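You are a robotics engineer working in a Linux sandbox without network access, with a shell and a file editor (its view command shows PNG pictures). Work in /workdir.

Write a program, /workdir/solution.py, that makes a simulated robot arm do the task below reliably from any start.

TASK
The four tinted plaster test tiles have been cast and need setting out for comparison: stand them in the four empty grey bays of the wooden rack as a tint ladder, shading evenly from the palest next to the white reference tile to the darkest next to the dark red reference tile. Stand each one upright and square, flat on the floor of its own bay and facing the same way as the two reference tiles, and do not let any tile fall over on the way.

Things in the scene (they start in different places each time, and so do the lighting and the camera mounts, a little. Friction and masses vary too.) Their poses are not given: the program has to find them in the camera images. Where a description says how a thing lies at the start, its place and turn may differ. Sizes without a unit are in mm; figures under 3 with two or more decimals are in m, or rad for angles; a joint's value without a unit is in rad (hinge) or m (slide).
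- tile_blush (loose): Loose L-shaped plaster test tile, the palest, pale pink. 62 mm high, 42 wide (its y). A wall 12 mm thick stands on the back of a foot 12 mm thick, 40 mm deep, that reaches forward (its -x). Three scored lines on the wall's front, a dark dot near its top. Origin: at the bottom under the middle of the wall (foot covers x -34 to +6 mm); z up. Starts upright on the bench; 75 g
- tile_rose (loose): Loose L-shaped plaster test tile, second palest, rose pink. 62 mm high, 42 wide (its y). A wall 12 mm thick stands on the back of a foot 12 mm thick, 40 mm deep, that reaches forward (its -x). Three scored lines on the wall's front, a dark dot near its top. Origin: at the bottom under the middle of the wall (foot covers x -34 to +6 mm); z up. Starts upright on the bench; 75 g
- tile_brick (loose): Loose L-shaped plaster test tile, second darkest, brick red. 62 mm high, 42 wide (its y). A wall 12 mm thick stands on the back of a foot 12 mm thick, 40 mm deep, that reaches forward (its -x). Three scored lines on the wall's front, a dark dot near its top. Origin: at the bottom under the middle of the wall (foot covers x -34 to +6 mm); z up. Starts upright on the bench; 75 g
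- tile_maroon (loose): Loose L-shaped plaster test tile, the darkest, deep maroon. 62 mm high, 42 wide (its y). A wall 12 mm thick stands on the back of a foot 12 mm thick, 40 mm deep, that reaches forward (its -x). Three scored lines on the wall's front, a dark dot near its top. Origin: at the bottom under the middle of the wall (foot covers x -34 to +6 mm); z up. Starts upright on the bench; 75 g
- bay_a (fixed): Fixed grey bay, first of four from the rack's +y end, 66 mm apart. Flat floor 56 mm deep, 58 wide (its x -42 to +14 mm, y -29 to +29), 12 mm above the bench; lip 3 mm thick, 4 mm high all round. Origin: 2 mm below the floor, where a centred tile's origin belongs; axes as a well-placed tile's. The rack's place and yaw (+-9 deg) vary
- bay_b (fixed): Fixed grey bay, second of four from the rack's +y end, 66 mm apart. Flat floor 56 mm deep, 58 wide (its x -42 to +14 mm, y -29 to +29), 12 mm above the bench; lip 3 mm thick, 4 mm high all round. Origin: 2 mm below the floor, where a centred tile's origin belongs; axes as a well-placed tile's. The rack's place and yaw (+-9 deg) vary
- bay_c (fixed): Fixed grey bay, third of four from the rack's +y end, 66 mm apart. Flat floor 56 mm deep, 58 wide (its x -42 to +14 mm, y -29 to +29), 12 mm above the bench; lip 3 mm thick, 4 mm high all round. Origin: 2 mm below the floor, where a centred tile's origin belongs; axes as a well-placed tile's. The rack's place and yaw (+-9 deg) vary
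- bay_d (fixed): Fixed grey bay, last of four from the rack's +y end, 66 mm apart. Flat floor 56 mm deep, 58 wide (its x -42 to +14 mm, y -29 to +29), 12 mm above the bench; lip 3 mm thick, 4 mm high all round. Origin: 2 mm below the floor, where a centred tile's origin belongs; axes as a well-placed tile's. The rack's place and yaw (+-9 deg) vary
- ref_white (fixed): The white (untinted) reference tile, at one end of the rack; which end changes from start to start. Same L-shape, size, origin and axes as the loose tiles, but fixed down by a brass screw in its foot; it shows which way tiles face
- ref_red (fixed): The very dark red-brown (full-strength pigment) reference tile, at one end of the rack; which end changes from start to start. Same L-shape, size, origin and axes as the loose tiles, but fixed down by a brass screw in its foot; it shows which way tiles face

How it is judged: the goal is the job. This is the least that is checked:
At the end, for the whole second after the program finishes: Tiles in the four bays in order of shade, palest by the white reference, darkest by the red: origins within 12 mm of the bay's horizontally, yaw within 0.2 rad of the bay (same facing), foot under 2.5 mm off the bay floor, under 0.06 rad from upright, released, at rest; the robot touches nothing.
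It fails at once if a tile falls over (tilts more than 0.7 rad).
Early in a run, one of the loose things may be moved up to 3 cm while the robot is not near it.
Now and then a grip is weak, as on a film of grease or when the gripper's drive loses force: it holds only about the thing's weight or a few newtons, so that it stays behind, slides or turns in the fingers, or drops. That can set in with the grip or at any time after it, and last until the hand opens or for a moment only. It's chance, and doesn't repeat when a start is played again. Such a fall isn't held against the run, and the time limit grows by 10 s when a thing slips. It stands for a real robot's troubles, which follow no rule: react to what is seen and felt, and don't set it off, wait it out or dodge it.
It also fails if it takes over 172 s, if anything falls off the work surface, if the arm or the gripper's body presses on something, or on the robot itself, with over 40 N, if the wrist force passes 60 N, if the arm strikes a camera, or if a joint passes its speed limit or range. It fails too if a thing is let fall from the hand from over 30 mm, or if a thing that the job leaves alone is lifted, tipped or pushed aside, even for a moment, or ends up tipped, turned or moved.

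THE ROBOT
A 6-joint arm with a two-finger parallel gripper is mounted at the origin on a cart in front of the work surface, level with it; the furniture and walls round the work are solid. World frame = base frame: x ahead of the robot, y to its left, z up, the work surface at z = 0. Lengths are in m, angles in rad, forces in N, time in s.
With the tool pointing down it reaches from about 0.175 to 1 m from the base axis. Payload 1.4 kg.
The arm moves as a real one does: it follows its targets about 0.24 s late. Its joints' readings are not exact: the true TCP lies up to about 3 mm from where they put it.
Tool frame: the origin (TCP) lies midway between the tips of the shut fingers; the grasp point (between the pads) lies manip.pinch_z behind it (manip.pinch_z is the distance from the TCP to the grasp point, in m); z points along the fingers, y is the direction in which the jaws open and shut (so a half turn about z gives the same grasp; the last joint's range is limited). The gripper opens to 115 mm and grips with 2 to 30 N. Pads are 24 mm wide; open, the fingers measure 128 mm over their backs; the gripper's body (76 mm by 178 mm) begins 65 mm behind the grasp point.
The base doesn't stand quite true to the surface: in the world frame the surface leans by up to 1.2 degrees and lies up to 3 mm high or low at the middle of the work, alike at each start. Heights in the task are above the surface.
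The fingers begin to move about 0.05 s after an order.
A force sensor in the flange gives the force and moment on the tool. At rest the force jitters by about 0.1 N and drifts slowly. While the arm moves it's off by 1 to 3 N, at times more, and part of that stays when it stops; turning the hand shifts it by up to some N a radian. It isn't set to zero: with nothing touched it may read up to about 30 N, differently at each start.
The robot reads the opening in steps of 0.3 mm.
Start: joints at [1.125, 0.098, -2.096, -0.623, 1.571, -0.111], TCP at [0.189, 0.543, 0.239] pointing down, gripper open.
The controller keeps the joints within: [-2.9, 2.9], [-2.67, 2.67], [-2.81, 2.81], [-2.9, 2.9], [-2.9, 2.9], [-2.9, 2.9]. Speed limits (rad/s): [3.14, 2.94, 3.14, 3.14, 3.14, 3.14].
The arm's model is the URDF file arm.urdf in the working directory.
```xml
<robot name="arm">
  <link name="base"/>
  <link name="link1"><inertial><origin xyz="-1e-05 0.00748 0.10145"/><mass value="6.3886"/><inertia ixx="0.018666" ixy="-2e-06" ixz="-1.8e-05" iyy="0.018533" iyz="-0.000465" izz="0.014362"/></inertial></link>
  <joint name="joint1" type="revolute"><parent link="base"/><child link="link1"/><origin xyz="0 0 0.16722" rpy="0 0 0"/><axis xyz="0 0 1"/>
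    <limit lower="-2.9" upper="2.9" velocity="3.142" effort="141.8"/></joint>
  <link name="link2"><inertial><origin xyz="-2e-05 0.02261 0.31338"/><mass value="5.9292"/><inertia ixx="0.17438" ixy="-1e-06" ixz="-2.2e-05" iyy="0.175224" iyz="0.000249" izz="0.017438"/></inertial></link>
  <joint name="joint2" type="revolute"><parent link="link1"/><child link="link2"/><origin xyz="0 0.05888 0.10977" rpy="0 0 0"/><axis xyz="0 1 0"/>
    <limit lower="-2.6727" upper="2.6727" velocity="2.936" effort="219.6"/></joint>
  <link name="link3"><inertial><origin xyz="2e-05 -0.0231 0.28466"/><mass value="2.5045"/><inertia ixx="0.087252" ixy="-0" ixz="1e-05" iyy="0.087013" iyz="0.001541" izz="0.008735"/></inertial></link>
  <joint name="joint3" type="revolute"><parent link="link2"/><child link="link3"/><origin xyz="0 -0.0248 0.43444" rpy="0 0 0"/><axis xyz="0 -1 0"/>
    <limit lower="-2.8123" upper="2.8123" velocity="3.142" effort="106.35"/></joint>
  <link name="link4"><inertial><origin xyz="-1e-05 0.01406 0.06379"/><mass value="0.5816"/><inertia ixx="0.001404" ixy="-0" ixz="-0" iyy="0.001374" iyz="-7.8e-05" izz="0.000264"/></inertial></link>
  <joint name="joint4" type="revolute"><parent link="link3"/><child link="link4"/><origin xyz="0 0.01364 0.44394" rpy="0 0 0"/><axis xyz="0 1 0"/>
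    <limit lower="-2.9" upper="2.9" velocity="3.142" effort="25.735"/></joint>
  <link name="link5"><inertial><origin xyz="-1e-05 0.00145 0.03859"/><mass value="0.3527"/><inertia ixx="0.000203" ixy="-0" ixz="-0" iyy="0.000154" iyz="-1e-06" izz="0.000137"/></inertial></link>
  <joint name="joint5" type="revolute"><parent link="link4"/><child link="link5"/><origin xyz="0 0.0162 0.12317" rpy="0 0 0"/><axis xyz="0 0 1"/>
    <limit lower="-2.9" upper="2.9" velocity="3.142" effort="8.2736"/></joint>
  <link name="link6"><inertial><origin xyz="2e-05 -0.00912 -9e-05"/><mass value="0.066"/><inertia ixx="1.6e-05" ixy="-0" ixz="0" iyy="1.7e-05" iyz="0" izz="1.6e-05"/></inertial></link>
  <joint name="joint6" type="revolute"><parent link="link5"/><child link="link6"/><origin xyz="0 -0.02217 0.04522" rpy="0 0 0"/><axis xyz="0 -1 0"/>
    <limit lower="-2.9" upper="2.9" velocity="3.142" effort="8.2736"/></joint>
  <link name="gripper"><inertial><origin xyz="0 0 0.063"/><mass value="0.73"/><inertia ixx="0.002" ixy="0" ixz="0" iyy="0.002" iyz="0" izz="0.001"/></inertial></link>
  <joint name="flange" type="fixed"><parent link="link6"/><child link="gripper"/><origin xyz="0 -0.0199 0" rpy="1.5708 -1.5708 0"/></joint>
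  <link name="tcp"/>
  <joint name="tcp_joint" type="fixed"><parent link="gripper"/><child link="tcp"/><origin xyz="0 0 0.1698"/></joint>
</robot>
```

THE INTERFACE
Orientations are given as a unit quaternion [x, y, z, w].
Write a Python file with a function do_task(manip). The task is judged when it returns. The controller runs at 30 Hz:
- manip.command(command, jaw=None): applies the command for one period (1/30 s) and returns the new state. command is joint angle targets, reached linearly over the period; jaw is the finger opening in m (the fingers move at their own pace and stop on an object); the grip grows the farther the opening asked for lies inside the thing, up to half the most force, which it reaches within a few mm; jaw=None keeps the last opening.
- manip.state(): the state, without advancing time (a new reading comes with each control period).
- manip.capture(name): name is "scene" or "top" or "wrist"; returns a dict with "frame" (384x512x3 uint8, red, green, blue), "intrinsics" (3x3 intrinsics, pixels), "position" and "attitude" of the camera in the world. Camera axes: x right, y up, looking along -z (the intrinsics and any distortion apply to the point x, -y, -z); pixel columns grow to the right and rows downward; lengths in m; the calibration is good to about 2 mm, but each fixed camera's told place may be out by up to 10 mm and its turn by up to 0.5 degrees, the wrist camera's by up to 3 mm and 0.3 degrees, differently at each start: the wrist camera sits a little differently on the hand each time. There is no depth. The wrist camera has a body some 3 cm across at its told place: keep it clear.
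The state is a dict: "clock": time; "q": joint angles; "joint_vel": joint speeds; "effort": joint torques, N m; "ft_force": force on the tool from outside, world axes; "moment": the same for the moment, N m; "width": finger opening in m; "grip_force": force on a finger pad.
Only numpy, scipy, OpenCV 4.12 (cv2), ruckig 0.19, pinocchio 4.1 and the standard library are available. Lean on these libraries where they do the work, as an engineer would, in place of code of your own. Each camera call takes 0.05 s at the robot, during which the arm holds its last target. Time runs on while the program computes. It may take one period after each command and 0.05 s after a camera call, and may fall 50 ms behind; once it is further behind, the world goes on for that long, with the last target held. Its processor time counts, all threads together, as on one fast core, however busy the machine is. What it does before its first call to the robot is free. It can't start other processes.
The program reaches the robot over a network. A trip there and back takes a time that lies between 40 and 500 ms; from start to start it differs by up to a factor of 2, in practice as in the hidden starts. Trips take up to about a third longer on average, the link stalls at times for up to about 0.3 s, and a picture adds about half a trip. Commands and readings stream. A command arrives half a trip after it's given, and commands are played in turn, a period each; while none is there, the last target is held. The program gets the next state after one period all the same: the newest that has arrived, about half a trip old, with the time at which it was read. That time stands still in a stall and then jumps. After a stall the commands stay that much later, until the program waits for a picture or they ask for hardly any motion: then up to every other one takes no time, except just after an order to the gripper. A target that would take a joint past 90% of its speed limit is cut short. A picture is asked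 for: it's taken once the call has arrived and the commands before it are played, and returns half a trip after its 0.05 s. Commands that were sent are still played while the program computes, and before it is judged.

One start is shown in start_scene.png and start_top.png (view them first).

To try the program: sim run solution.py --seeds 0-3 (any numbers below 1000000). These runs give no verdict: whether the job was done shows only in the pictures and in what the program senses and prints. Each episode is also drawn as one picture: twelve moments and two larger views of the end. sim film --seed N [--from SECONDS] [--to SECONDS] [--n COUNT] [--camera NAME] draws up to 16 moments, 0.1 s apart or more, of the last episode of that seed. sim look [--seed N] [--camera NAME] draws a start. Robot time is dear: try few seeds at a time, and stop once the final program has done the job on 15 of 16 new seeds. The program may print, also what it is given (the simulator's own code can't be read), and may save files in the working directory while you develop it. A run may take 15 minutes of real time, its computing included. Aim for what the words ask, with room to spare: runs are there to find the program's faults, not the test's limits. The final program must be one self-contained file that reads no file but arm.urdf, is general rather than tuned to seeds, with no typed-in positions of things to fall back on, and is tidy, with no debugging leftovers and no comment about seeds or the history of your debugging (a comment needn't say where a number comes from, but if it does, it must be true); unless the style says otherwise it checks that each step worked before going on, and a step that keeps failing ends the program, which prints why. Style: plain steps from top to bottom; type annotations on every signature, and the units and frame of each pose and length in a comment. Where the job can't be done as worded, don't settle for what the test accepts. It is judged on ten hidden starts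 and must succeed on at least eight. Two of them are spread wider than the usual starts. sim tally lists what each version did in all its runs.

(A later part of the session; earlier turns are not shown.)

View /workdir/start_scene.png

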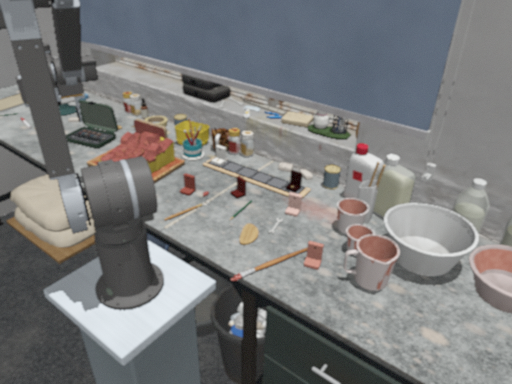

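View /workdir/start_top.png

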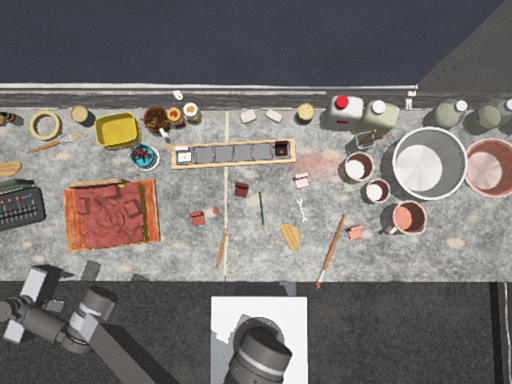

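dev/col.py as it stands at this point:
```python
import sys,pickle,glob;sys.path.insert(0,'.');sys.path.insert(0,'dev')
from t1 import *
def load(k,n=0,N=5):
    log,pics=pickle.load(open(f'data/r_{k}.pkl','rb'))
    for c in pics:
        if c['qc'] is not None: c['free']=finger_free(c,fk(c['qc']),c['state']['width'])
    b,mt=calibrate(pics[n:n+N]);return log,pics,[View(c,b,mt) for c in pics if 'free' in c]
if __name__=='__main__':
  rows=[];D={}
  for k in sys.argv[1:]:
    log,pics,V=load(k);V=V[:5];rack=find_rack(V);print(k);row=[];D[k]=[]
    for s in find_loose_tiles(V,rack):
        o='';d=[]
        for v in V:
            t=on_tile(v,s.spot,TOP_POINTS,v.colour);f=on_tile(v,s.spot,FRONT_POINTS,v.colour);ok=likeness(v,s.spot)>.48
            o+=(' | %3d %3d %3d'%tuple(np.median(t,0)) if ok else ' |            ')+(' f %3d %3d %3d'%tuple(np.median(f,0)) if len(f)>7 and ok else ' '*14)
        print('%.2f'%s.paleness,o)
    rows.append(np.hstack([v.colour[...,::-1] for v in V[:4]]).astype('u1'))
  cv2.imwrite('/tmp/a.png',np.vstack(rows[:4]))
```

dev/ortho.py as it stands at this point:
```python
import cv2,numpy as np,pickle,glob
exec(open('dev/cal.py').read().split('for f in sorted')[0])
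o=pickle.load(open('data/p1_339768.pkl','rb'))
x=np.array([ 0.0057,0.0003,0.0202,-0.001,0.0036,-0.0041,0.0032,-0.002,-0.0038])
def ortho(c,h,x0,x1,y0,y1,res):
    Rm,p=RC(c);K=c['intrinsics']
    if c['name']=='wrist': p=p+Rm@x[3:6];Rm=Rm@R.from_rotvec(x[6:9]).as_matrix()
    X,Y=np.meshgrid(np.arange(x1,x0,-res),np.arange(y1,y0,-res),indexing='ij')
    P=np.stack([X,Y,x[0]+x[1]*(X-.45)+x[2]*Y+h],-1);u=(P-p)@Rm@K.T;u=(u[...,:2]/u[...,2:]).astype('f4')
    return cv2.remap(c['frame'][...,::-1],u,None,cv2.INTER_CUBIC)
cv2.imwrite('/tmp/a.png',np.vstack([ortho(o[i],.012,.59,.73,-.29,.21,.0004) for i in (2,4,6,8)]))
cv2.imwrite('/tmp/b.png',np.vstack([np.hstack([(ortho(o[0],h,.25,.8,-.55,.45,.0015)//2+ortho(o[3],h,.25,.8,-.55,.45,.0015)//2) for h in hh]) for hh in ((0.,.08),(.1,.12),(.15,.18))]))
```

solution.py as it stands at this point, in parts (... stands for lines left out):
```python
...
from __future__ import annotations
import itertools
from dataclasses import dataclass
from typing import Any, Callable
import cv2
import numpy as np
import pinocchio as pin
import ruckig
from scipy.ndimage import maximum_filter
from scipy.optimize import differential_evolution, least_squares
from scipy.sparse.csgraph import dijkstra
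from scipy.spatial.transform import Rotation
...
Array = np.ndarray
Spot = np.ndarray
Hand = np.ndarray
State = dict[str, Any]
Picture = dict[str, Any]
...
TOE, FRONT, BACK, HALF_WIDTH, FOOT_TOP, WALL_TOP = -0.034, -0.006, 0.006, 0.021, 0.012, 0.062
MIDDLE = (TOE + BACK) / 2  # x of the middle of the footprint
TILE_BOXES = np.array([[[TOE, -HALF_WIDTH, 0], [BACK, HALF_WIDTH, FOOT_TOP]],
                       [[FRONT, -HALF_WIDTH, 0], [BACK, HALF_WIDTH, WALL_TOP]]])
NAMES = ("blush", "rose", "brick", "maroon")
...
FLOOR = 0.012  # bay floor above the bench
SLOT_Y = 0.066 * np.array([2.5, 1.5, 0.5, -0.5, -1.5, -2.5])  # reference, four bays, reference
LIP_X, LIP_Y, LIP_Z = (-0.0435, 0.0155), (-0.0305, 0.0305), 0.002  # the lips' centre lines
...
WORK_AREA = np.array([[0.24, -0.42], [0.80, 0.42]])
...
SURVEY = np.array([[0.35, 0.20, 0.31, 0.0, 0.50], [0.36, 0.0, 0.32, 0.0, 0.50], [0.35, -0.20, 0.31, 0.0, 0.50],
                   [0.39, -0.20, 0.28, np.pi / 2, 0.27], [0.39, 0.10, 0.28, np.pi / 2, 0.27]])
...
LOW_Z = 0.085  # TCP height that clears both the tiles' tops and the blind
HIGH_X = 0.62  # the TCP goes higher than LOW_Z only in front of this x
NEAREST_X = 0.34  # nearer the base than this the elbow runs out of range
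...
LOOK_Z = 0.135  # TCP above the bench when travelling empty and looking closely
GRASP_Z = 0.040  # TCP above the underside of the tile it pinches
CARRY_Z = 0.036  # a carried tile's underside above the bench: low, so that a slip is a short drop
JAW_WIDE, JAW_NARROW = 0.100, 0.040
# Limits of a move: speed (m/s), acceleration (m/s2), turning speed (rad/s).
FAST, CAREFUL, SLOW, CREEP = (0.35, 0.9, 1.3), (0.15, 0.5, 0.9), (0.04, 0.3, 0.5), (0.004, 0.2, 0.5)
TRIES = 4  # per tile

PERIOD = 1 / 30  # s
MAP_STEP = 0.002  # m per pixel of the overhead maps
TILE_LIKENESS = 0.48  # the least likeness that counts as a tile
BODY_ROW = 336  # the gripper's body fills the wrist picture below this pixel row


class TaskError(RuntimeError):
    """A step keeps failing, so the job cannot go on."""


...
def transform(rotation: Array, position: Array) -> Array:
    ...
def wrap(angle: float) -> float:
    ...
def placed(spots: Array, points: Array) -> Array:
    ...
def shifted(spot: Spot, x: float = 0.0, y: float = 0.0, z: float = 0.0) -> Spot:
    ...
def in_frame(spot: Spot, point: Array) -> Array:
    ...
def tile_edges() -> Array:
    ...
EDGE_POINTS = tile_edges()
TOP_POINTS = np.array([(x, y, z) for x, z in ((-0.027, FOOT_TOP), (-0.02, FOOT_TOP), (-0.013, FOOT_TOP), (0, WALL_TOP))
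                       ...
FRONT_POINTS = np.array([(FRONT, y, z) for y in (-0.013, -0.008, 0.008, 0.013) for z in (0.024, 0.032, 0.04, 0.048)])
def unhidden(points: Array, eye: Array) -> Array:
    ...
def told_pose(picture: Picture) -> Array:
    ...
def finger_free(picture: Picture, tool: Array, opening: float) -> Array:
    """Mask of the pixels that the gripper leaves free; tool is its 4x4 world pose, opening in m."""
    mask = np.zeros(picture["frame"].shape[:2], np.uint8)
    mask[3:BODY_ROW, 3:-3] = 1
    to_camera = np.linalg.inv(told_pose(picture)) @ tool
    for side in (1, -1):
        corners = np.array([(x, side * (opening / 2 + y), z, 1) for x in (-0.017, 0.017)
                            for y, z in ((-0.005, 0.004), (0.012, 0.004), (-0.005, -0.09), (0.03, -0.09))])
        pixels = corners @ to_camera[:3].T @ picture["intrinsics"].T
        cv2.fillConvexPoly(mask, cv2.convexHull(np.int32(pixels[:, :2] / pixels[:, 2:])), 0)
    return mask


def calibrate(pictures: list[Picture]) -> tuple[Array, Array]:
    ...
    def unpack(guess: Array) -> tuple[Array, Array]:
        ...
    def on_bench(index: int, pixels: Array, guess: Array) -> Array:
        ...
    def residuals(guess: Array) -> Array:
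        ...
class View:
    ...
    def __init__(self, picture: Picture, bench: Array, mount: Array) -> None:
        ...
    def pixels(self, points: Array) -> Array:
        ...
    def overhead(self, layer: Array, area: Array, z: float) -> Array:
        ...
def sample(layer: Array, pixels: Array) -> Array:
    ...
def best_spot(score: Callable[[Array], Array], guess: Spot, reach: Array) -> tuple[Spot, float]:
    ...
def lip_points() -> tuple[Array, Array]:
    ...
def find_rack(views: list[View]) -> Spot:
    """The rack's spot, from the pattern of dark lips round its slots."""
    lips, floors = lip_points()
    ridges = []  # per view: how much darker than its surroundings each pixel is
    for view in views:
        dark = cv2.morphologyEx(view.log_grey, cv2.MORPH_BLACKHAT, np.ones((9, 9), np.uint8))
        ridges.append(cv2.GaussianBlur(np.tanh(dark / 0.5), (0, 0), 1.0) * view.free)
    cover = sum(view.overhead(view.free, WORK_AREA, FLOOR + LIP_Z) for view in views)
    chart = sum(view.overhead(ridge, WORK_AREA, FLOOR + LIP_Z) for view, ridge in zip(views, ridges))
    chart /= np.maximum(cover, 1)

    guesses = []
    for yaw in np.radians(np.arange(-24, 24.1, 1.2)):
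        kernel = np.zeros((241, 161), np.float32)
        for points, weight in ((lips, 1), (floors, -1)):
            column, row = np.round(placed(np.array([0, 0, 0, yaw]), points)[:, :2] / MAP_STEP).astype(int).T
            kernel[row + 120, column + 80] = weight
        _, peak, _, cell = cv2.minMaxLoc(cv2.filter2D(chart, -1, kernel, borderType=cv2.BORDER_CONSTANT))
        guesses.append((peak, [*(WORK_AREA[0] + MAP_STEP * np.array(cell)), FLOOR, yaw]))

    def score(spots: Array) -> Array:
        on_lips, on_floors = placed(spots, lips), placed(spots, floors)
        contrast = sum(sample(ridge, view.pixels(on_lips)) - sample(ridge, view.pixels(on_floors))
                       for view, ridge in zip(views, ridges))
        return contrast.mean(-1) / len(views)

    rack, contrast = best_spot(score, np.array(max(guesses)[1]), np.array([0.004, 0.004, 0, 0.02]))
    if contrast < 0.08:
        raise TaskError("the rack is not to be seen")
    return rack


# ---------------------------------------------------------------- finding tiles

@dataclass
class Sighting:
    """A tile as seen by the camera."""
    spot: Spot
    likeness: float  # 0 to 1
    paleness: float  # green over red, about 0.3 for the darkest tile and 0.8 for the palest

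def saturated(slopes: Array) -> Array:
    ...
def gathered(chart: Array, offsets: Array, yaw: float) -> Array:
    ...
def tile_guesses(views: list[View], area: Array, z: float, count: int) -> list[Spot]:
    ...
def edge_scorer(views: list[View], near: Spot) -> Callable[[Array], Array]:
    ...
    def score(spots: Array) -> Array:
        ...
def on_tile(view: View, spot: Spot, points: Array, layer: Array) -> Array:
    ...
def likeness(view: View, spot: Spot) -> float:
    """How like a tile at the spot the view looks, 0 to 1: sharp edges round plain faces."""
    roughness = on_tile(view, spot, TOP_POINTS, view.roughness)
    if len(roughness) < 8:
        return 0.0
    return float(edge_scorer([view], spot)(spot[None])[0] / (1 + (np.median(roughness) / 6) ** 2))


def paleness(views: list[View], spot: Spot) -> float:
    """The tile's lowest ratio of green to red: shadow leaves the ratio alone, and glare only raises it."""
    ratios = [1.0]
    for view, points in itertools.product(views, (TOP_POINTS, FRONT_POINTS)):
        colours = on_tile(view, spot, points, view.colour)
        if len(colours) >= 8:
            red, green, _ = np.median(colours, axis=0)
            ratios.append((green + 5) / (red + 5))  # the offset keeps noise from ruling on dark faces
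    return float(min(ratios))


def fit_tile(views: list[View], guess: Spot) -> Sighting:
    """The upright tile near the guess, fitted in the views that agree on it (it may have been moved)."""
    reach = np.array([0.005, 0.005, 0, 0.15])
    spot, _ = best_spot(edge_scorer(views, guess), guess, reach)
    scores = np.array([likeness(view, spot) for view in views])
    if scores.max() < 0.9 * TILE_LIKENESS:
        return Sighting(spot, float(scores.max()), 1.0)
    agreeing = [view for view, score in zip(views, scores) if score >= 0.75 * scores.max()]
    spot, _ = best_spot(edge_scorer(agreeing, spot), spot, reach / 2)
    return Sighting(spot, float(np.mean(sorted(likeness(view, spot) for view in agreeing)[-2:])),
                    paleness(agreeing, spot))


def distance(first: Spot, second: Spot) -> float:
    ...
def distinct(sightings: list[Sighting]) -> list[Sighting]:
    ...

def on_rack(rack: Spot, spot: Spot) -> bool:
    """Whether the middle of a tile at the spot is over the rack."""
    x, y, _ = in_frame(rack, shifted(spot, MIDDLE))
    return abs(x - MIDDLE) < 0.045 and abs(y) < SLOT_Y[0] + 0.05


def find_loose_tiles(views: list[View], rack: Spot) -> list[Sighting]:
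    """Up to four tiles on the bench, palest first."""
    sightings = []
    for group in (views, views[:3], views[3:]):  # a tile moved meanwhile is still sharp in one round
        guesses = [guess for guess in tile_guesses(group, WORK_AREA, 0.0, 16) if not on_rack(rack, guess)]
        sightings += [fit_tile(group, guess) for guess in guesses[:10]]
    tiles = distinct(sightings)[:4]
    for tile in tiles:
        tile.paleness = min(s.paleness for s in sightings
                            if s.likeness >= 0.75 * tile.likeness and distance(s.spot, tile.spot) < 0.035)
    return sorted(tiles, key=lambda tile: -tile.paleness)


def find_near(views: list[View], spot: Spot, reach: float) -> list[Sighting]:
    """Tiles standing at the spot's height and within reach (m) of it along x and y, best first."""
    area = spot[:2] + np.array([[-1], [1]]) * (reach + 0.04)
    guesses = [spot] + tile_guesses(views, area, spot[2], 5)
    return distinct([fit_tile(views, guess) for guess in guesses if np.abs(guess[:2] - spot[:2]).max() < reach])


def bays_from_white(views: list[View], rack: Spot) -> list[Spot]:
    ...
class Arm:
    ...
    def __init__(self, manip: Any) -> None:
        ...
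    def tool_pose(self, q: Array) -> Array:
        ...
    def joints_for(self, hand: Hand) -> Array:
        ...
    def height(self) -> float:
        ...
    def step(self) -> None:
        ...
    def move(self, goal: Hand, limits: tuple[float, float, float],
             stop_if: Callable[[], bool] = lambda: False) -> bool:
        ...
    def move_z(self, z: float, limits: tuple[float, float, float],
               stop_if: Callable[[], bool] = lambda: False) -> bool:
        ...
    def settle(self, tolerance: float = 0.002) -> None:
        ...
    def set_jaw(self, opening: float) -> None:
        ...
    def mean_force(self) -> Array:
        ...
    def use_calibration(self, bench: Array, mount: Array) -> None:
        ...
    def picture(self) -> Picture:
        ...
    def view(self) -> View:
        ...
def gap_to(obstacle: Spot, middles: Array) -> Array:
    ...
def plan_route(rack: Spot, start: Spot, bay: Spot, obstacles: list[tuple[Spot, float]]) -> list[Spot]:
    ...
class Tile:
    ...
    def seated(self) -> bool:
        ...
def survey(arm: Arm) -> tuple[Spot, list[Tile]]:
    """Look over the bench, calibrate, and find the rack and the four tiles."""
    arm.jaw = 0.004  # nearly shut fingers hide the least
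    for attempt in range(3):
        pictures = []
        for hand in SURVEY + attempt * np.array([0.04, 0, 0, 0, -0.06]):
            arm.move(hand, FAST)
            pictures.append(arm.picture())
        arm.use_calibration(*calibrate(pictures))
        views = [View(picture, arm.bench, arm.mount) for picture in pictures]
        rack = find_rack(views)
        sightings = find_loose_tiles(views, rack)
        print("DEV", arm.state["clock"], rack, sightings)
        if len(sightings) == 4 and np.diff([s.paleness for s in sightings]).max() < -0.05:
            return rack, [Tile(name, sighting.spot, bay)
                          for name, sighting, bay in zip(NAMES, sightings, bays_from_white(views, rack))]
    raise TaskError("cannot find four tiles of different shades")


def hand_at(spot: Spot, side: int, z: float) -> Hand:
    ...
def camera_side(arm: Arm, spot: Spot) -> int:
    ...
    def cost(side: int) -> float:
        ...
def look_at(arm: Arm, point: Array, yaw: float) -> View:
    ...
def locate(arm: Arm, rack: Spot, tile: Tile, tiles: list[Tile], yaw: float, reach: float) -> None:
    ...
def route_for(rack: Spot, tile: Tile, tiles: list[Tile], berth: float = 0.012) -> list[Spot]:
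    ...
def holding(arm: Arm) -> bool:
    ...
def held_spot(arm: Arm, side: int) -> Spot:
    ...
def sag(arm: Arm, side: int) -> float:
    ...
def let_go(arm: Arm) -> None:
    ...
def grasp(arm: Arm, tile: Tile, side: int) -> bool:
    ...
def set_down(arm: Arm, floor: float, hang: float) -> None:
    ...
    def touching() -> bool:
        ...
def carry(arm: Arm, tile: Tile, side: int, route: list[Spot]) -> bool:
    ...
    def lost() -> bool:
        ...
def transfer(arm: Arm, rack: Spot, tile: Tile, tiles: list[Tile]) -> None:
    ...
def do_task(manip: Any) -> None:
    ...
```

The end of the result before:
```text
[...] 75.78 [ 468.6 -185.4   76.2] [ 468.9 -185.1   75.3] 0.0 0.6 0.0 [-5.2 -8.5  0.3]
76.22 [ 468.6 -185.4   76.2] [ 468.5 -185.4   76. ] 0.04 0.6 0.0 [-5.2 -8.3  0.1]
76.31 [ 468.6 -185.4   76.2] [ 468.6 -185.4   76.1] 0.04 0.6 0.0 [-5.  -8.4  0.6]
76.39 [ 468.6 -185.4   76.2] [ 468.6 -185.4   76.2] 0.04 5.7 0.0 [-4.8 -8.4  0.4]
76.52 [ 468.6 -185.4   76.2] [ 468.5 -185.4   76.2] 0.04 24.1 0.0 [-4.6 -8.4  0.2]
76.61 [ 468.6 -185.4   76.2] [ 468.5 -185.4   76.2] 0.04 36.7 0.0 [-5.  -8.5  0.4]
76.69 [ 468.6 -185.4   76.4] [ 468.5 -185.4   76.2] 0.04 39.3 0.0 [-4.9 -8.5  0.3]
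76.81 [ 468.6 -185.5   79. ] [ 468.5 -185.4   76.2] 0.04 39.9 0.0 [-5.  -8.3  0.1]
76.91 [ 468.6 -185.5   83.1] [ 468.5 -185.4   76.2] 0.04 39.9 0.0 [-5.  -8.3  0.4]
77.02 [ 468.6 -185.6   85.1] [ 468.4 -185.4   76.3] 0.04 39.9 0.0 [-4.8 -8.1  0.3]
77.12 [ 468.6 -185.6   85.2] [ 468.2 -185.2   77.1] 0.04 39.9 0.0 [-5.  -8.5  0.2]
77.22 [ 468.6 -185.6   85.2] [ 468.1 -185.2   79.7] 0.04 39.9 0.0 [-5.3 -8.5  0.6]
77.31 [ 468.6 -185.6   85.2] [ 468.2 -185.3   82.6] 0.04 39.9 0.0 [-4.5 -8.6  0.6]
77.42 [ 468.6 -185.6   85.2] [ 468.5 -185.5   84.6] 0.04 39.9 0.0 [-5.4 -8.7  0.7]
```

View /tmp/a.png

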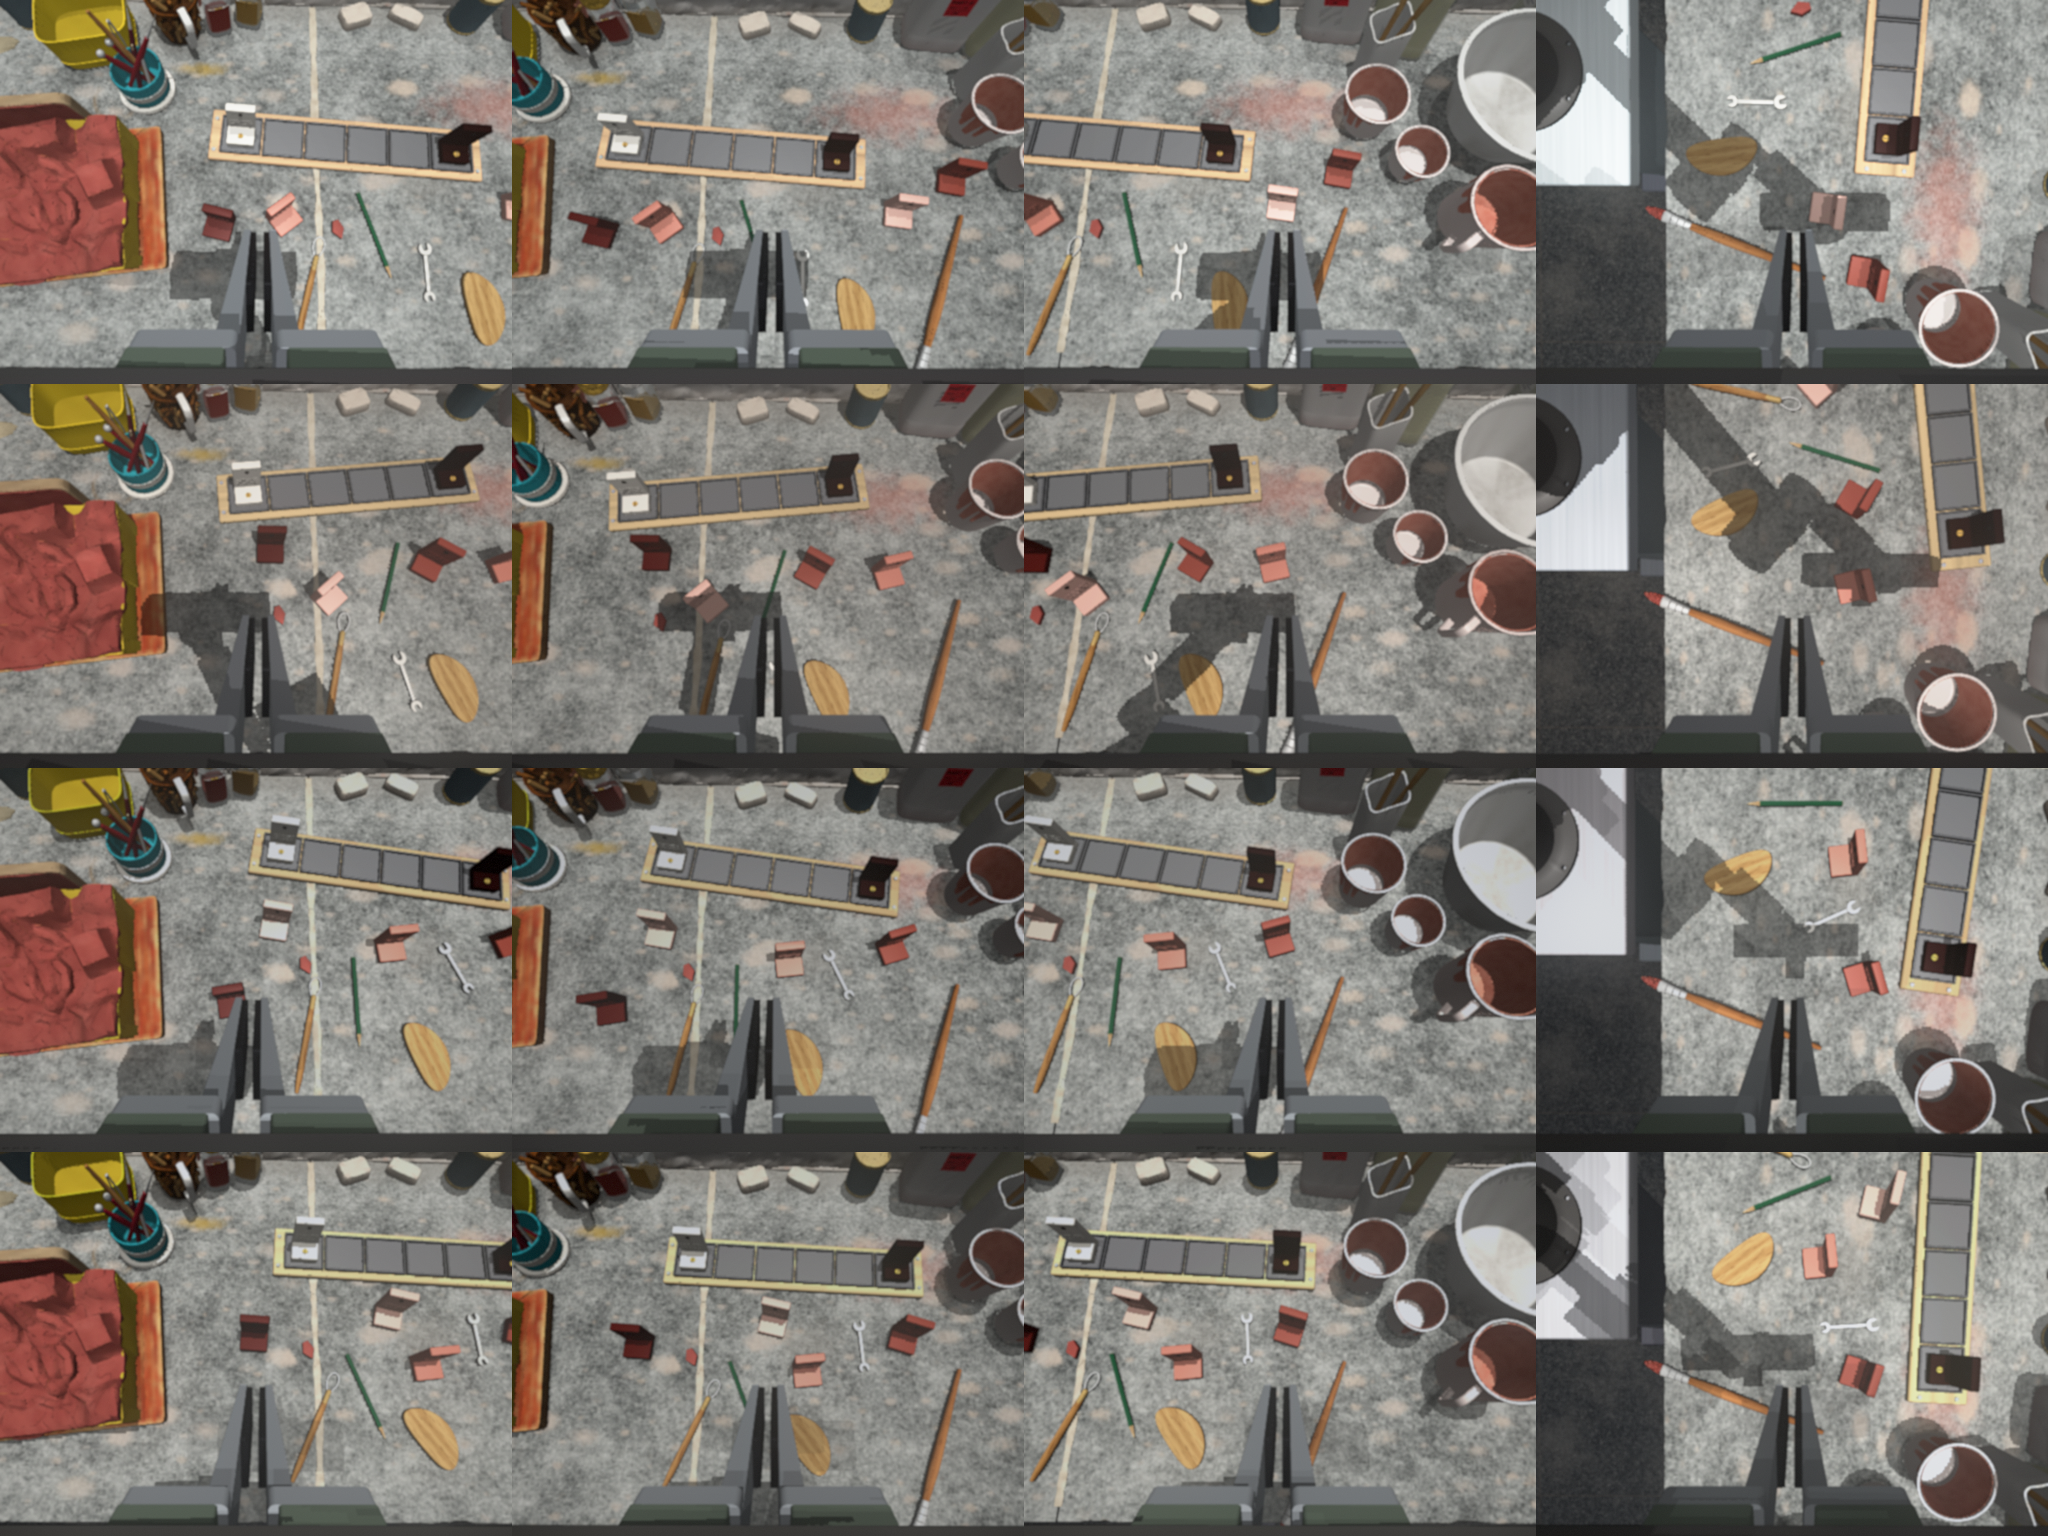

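```bash
cd /workdir; python3 - <<'E'
s=open('solution.py').read()
def rep(a,b,n=1):
    global s
    assert s.count(a)>=1,a
    s=s.replace(a,b)
def between(a,b,new):
    global s
    i=s.index(a);j=s.index(b,i);s=s[:i]+new+s[j:]
rep("    paleness: float  # green over red, about 0.3 for the darkest tile and 0.8 for the palest\n","")
between("def paleness","def fit_tile",'''def paleness(views: list[View], spots: list[Spot]) -> float:
    """How pale a tile is, in units of which one tint step makes one to three.

    The tile may have stood at a different one of the spots in each view.  Shadow scales a colour and
    glare adds white to it, so three cues are summed, of which at most two can mislead at once.
    """
    tops, fronts = [], []
    for view in views:
        spot = max(spots, key=lambda s: likeness(view, s))
        if likeness(view, spot) >= 0.9 * TILE_LIKENESS:
            for faces, points in ((tops, TOP_POINTS), (fronts, FRONT_POINTS)):
                colours = on_tile(view, spot, points, view.colour)
                if len(colours) >= 8:
                    faces.append(np.median(colours, axis=0))
    # Green over red: untouched by shadow, only raised by glare.  The offset tames noise on dark faces.
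    ratio = min((green + 5) / (red + 5) for red, green, _ in tops + fronts)
    # Hue: untouched by both.  It and the brightness are capped, as pale tiles overexpose.
    red, green, blue = np.mean(tops, axis=0)
    hue = min((green - blue) / (red - green), 0.22) if green < 0.75 * red else 0.22
    brightness = np.log(min(np.max(tops), 160))
    print("DEV cues", round(ratio, 2), round(hue, 3), round(brightness, 2), len(tops))
    return float(ratio / 0.14 + hue / 0.09 + brightness / 0.6)


''')
rep("float(scores.max()), 1.0)","float(scores.max()))")
rep('''[-2:])),
                    paleness(agreeing, spot))''','''[-2:])))''')
between("def find_loose_tiles","    sightings = []",'''def find_loose_tiles(views: list[View], rack: Spot) -> list[tuple[float, Spot]]:
    """The paleness and the spot of up to four tiles on the bench, palest first."""
''')
between("    tiles = distinct(sightings)[:4]","def find_near",'''    tiles = [(paleness(views, [s.spot for s in sightings
                               if s.likeness >= 0.8 * tile.likeness and distance(s.spot, tile.spot) < 0.035]), tile.spot)
             for tile in distinct(sightings)[:4]]
    return sorted(tiles, key=lambda tile: -tile[0])


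''')
between("        sightings = find_loose_tiles","    raise TaskError(\"cannot find four",'''        found = find_loose_tiles(views, rack)
        print("DEV", arm.state["clock"], rack, found)
        if len(found) == 4 and np.diff([shade for shade, _ in found]).max() < -0.4:
            return rack, [Tile(name, spot, bay) for name, (_, spot), bay in zip(NAMES, found, bays_from_white(views, rack))]
''')
between("    for side in (1, -1):\n        corners","        pixels = corners",'''    for side in (1, -1):
        corners = np.array([(x, side * (opening / 2 + y), z, 1) for x in (-0.016, 0.016)
                            for y, z in ((-0.002, 0.002), (0.010, 0.002), (-0.002, -0.09), (0.024, -0.09))])
''')
rep("BODY_ROW = 336","BODY_ROW = 312")
open('solution.py','w').write(s)
E
cat > dev/t2.py <<'E'
import sys,pickle,glob;sys.path.insert(0,'.');sys.path.insert(0,'dev')
from col import *
import solution
for k,N in [(24351,5),(56459,5),(18200,5),(50990,5),(112723,5),(48460,5),(38683,4),(30485,4),(68109,4),(18491,4)]:
    log,pics,V=load(k,0,N);V=V[:N];rack=find_rack(V);print(k,np.diff([a for a,b in find_loose_tiles(V,rack)]))
E
python3 dev/t2.py
cat > dev/t3.py <<'E'
import sys,pickle,glob;sys.path.insert(0,'.');sys.path.insert(0,'dev')
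from col import *
ims=[]
for k,N in [(56459,5),(18200,5),(50990,5),(112723,5),(48460,5),(38683,4),(30485,4),(68109,4)]:
    log,pics,V=load(k,0,N);b,mt=calibrate(pics[:N]);out=[]
    for p,v in zip(pics,V):
        if abs(p['state']['width']-.012)<.002:
            T=np.linalg.inv(b)@fk(p['qc']);yaw=np.arctan2(T[1,0],T[0,0]);spot=np.array([*T[:2,3],T[2,3]-GRASP_Z,yaw-np.sign(yaw)*np.pi/2])
            spots = np.array([shifted(spot, x=x, z=-z) for z in np.arange(-0.005, 0.022, 0.0005) for x in np.arange(-0.003, 0.0031, 0.0005)])
            sc=edge_scorer([v],spot)(spots);z=(spot[2]-spots[sc.argmax(),2])*1000;out.append(round(float(z),1))
            if abs(z)>3:
                im=cv2.resize((v.colour*(.7+.3*v.free[...,None])).astype('u1')[...,::-1],None,fx=2,fy=2);draw(im,v,spot);ims.append(im[330:680,360:680])
    print(k,out)
while len(ims)%5: ims.append(ims[0]*0)
cv2.imwrite('/tmp/a.png',np.vstack([np.hstack(ims[i:i+5]) for i in range(0,min(len(ims),15),5)]))
E
python3 dev/t3.py
```

View /tmp/a.png

```text
DEV cues 0.48 0.08 4.82 3
DEV cues 0.52 0.154 5.08 3
DEV cues 0.65 0.22 5.08 3
DEV cues 0.83 0.22 5.08 3
24351 [-1.3069 -1.6565 -1.5168]
DEV cues 0.65 0.22 5.08 4
DEV cues 0.54 0.157 5.08 4
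DEV cues 0.35 0.084 4.64 4
DEV cues 0.79 0.22 5.08 4
56459 [-1.0387 -1.5013 -2.8558]
DEV cues 0.55 0.161 5.08 3
DEV cues 0.53 0.074 4.75 2
DEV cues 0.71 0.22 5.08 3
DEV cues 0.85 0.22 5.08 4
18200 [-1.0527 -1.74   -1.6719]
DEV cues 0.68 0.22 5.08 4
DEV cues 0.56 0.162 5.08 3
DEV cues 0.43 0.082 4.75 3
DEV cues 0.81 0.22 5.08 2
50990 [-0.9406 -1.4996 -2.3487]
DEV cues 0.48 0.186 5.08 3
DEV cues 0.34 0.097 4.87 4
DEV cues 0.63 0.22 5.08 3
DEV cues 0.78 0.22 5.08 4
112723 [-1.0598 -1.4278 -2.3534]
DEV cues 0.48 0.172 5.08 4
DEV cues 0.79 0.22 5.08 3
DEV cues 0.63 0.22 5.08 3
DEV cues 0.37 0.072 4.54 4
48460 [-1.1852 -1.5783 -2.7477]
DEV cues 0.49 0.15 5.08 4
DEV cues 0.38 0.069 4.86 4
DEV cues 0.7 0.22 5.08 1
DEV cues 0.82 0.22 5.08 2
38683 [-0.8336 -2.2384 -2.0304]
DEV cues 0.5 0.185 5.08 3
DEV cues 0.63 0.22 5.08 2
DEV cues 0.36 0.085 4.87 3
DEV cues 0.81 0.22 5.08 3
30485 [-1.2382 -1.3492 -2.4511]
DEV cues 0.48 0.147 5.08 3
DEV cues 0.39 0.049 4.25 2
DEV cues 0.64 0.201 4.95 2
DEV cues 0.79 0.22 5.08 3
68109 [-1.5156 -1.5123 -3.1238]
DEV cues 0.48 0.177 5.08 4
DEV cues 0.38 0.081 4.88 4
DEV cues 0.64 0.22 5.08 3
DEV cues 0.8 0.22 5.08 2
18491 [-1.1967 -1.6081 -2.1095]
56459 [-2.0, -3.5, -1.5, -2.5, -0.0, -1.5, 0.5, -0.5]
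18200 [2.0, 2.0, 5.0, 3.5, 1.5, 0.5, -1.0, -1.0]
50990 [-1.0, -1.5, -0.0, -1.5, -1.5, -2.5, -3.5, -2.5, -3.0]
112723 [1.0, -1.5, -0.0, -1.0, -1.0, -2.0, 2.0, -0.0]
48460 [2.5, -1.5, -0.0, -3.0, -2.0, -3.0, 0.5, -1.0]
38683 [1.0, -0.5, 1.0, -1.0, -0.5, -1.0, -0.0, -1.5]
30485 [0.5, -0.5, 1.0, -0.5, -0.0, -1.5, -2.0, -2.5]
68109 [-1.0, -2.5, 2.0, -0.0, -1.0, -2.0, -3.5, -4.5]
```

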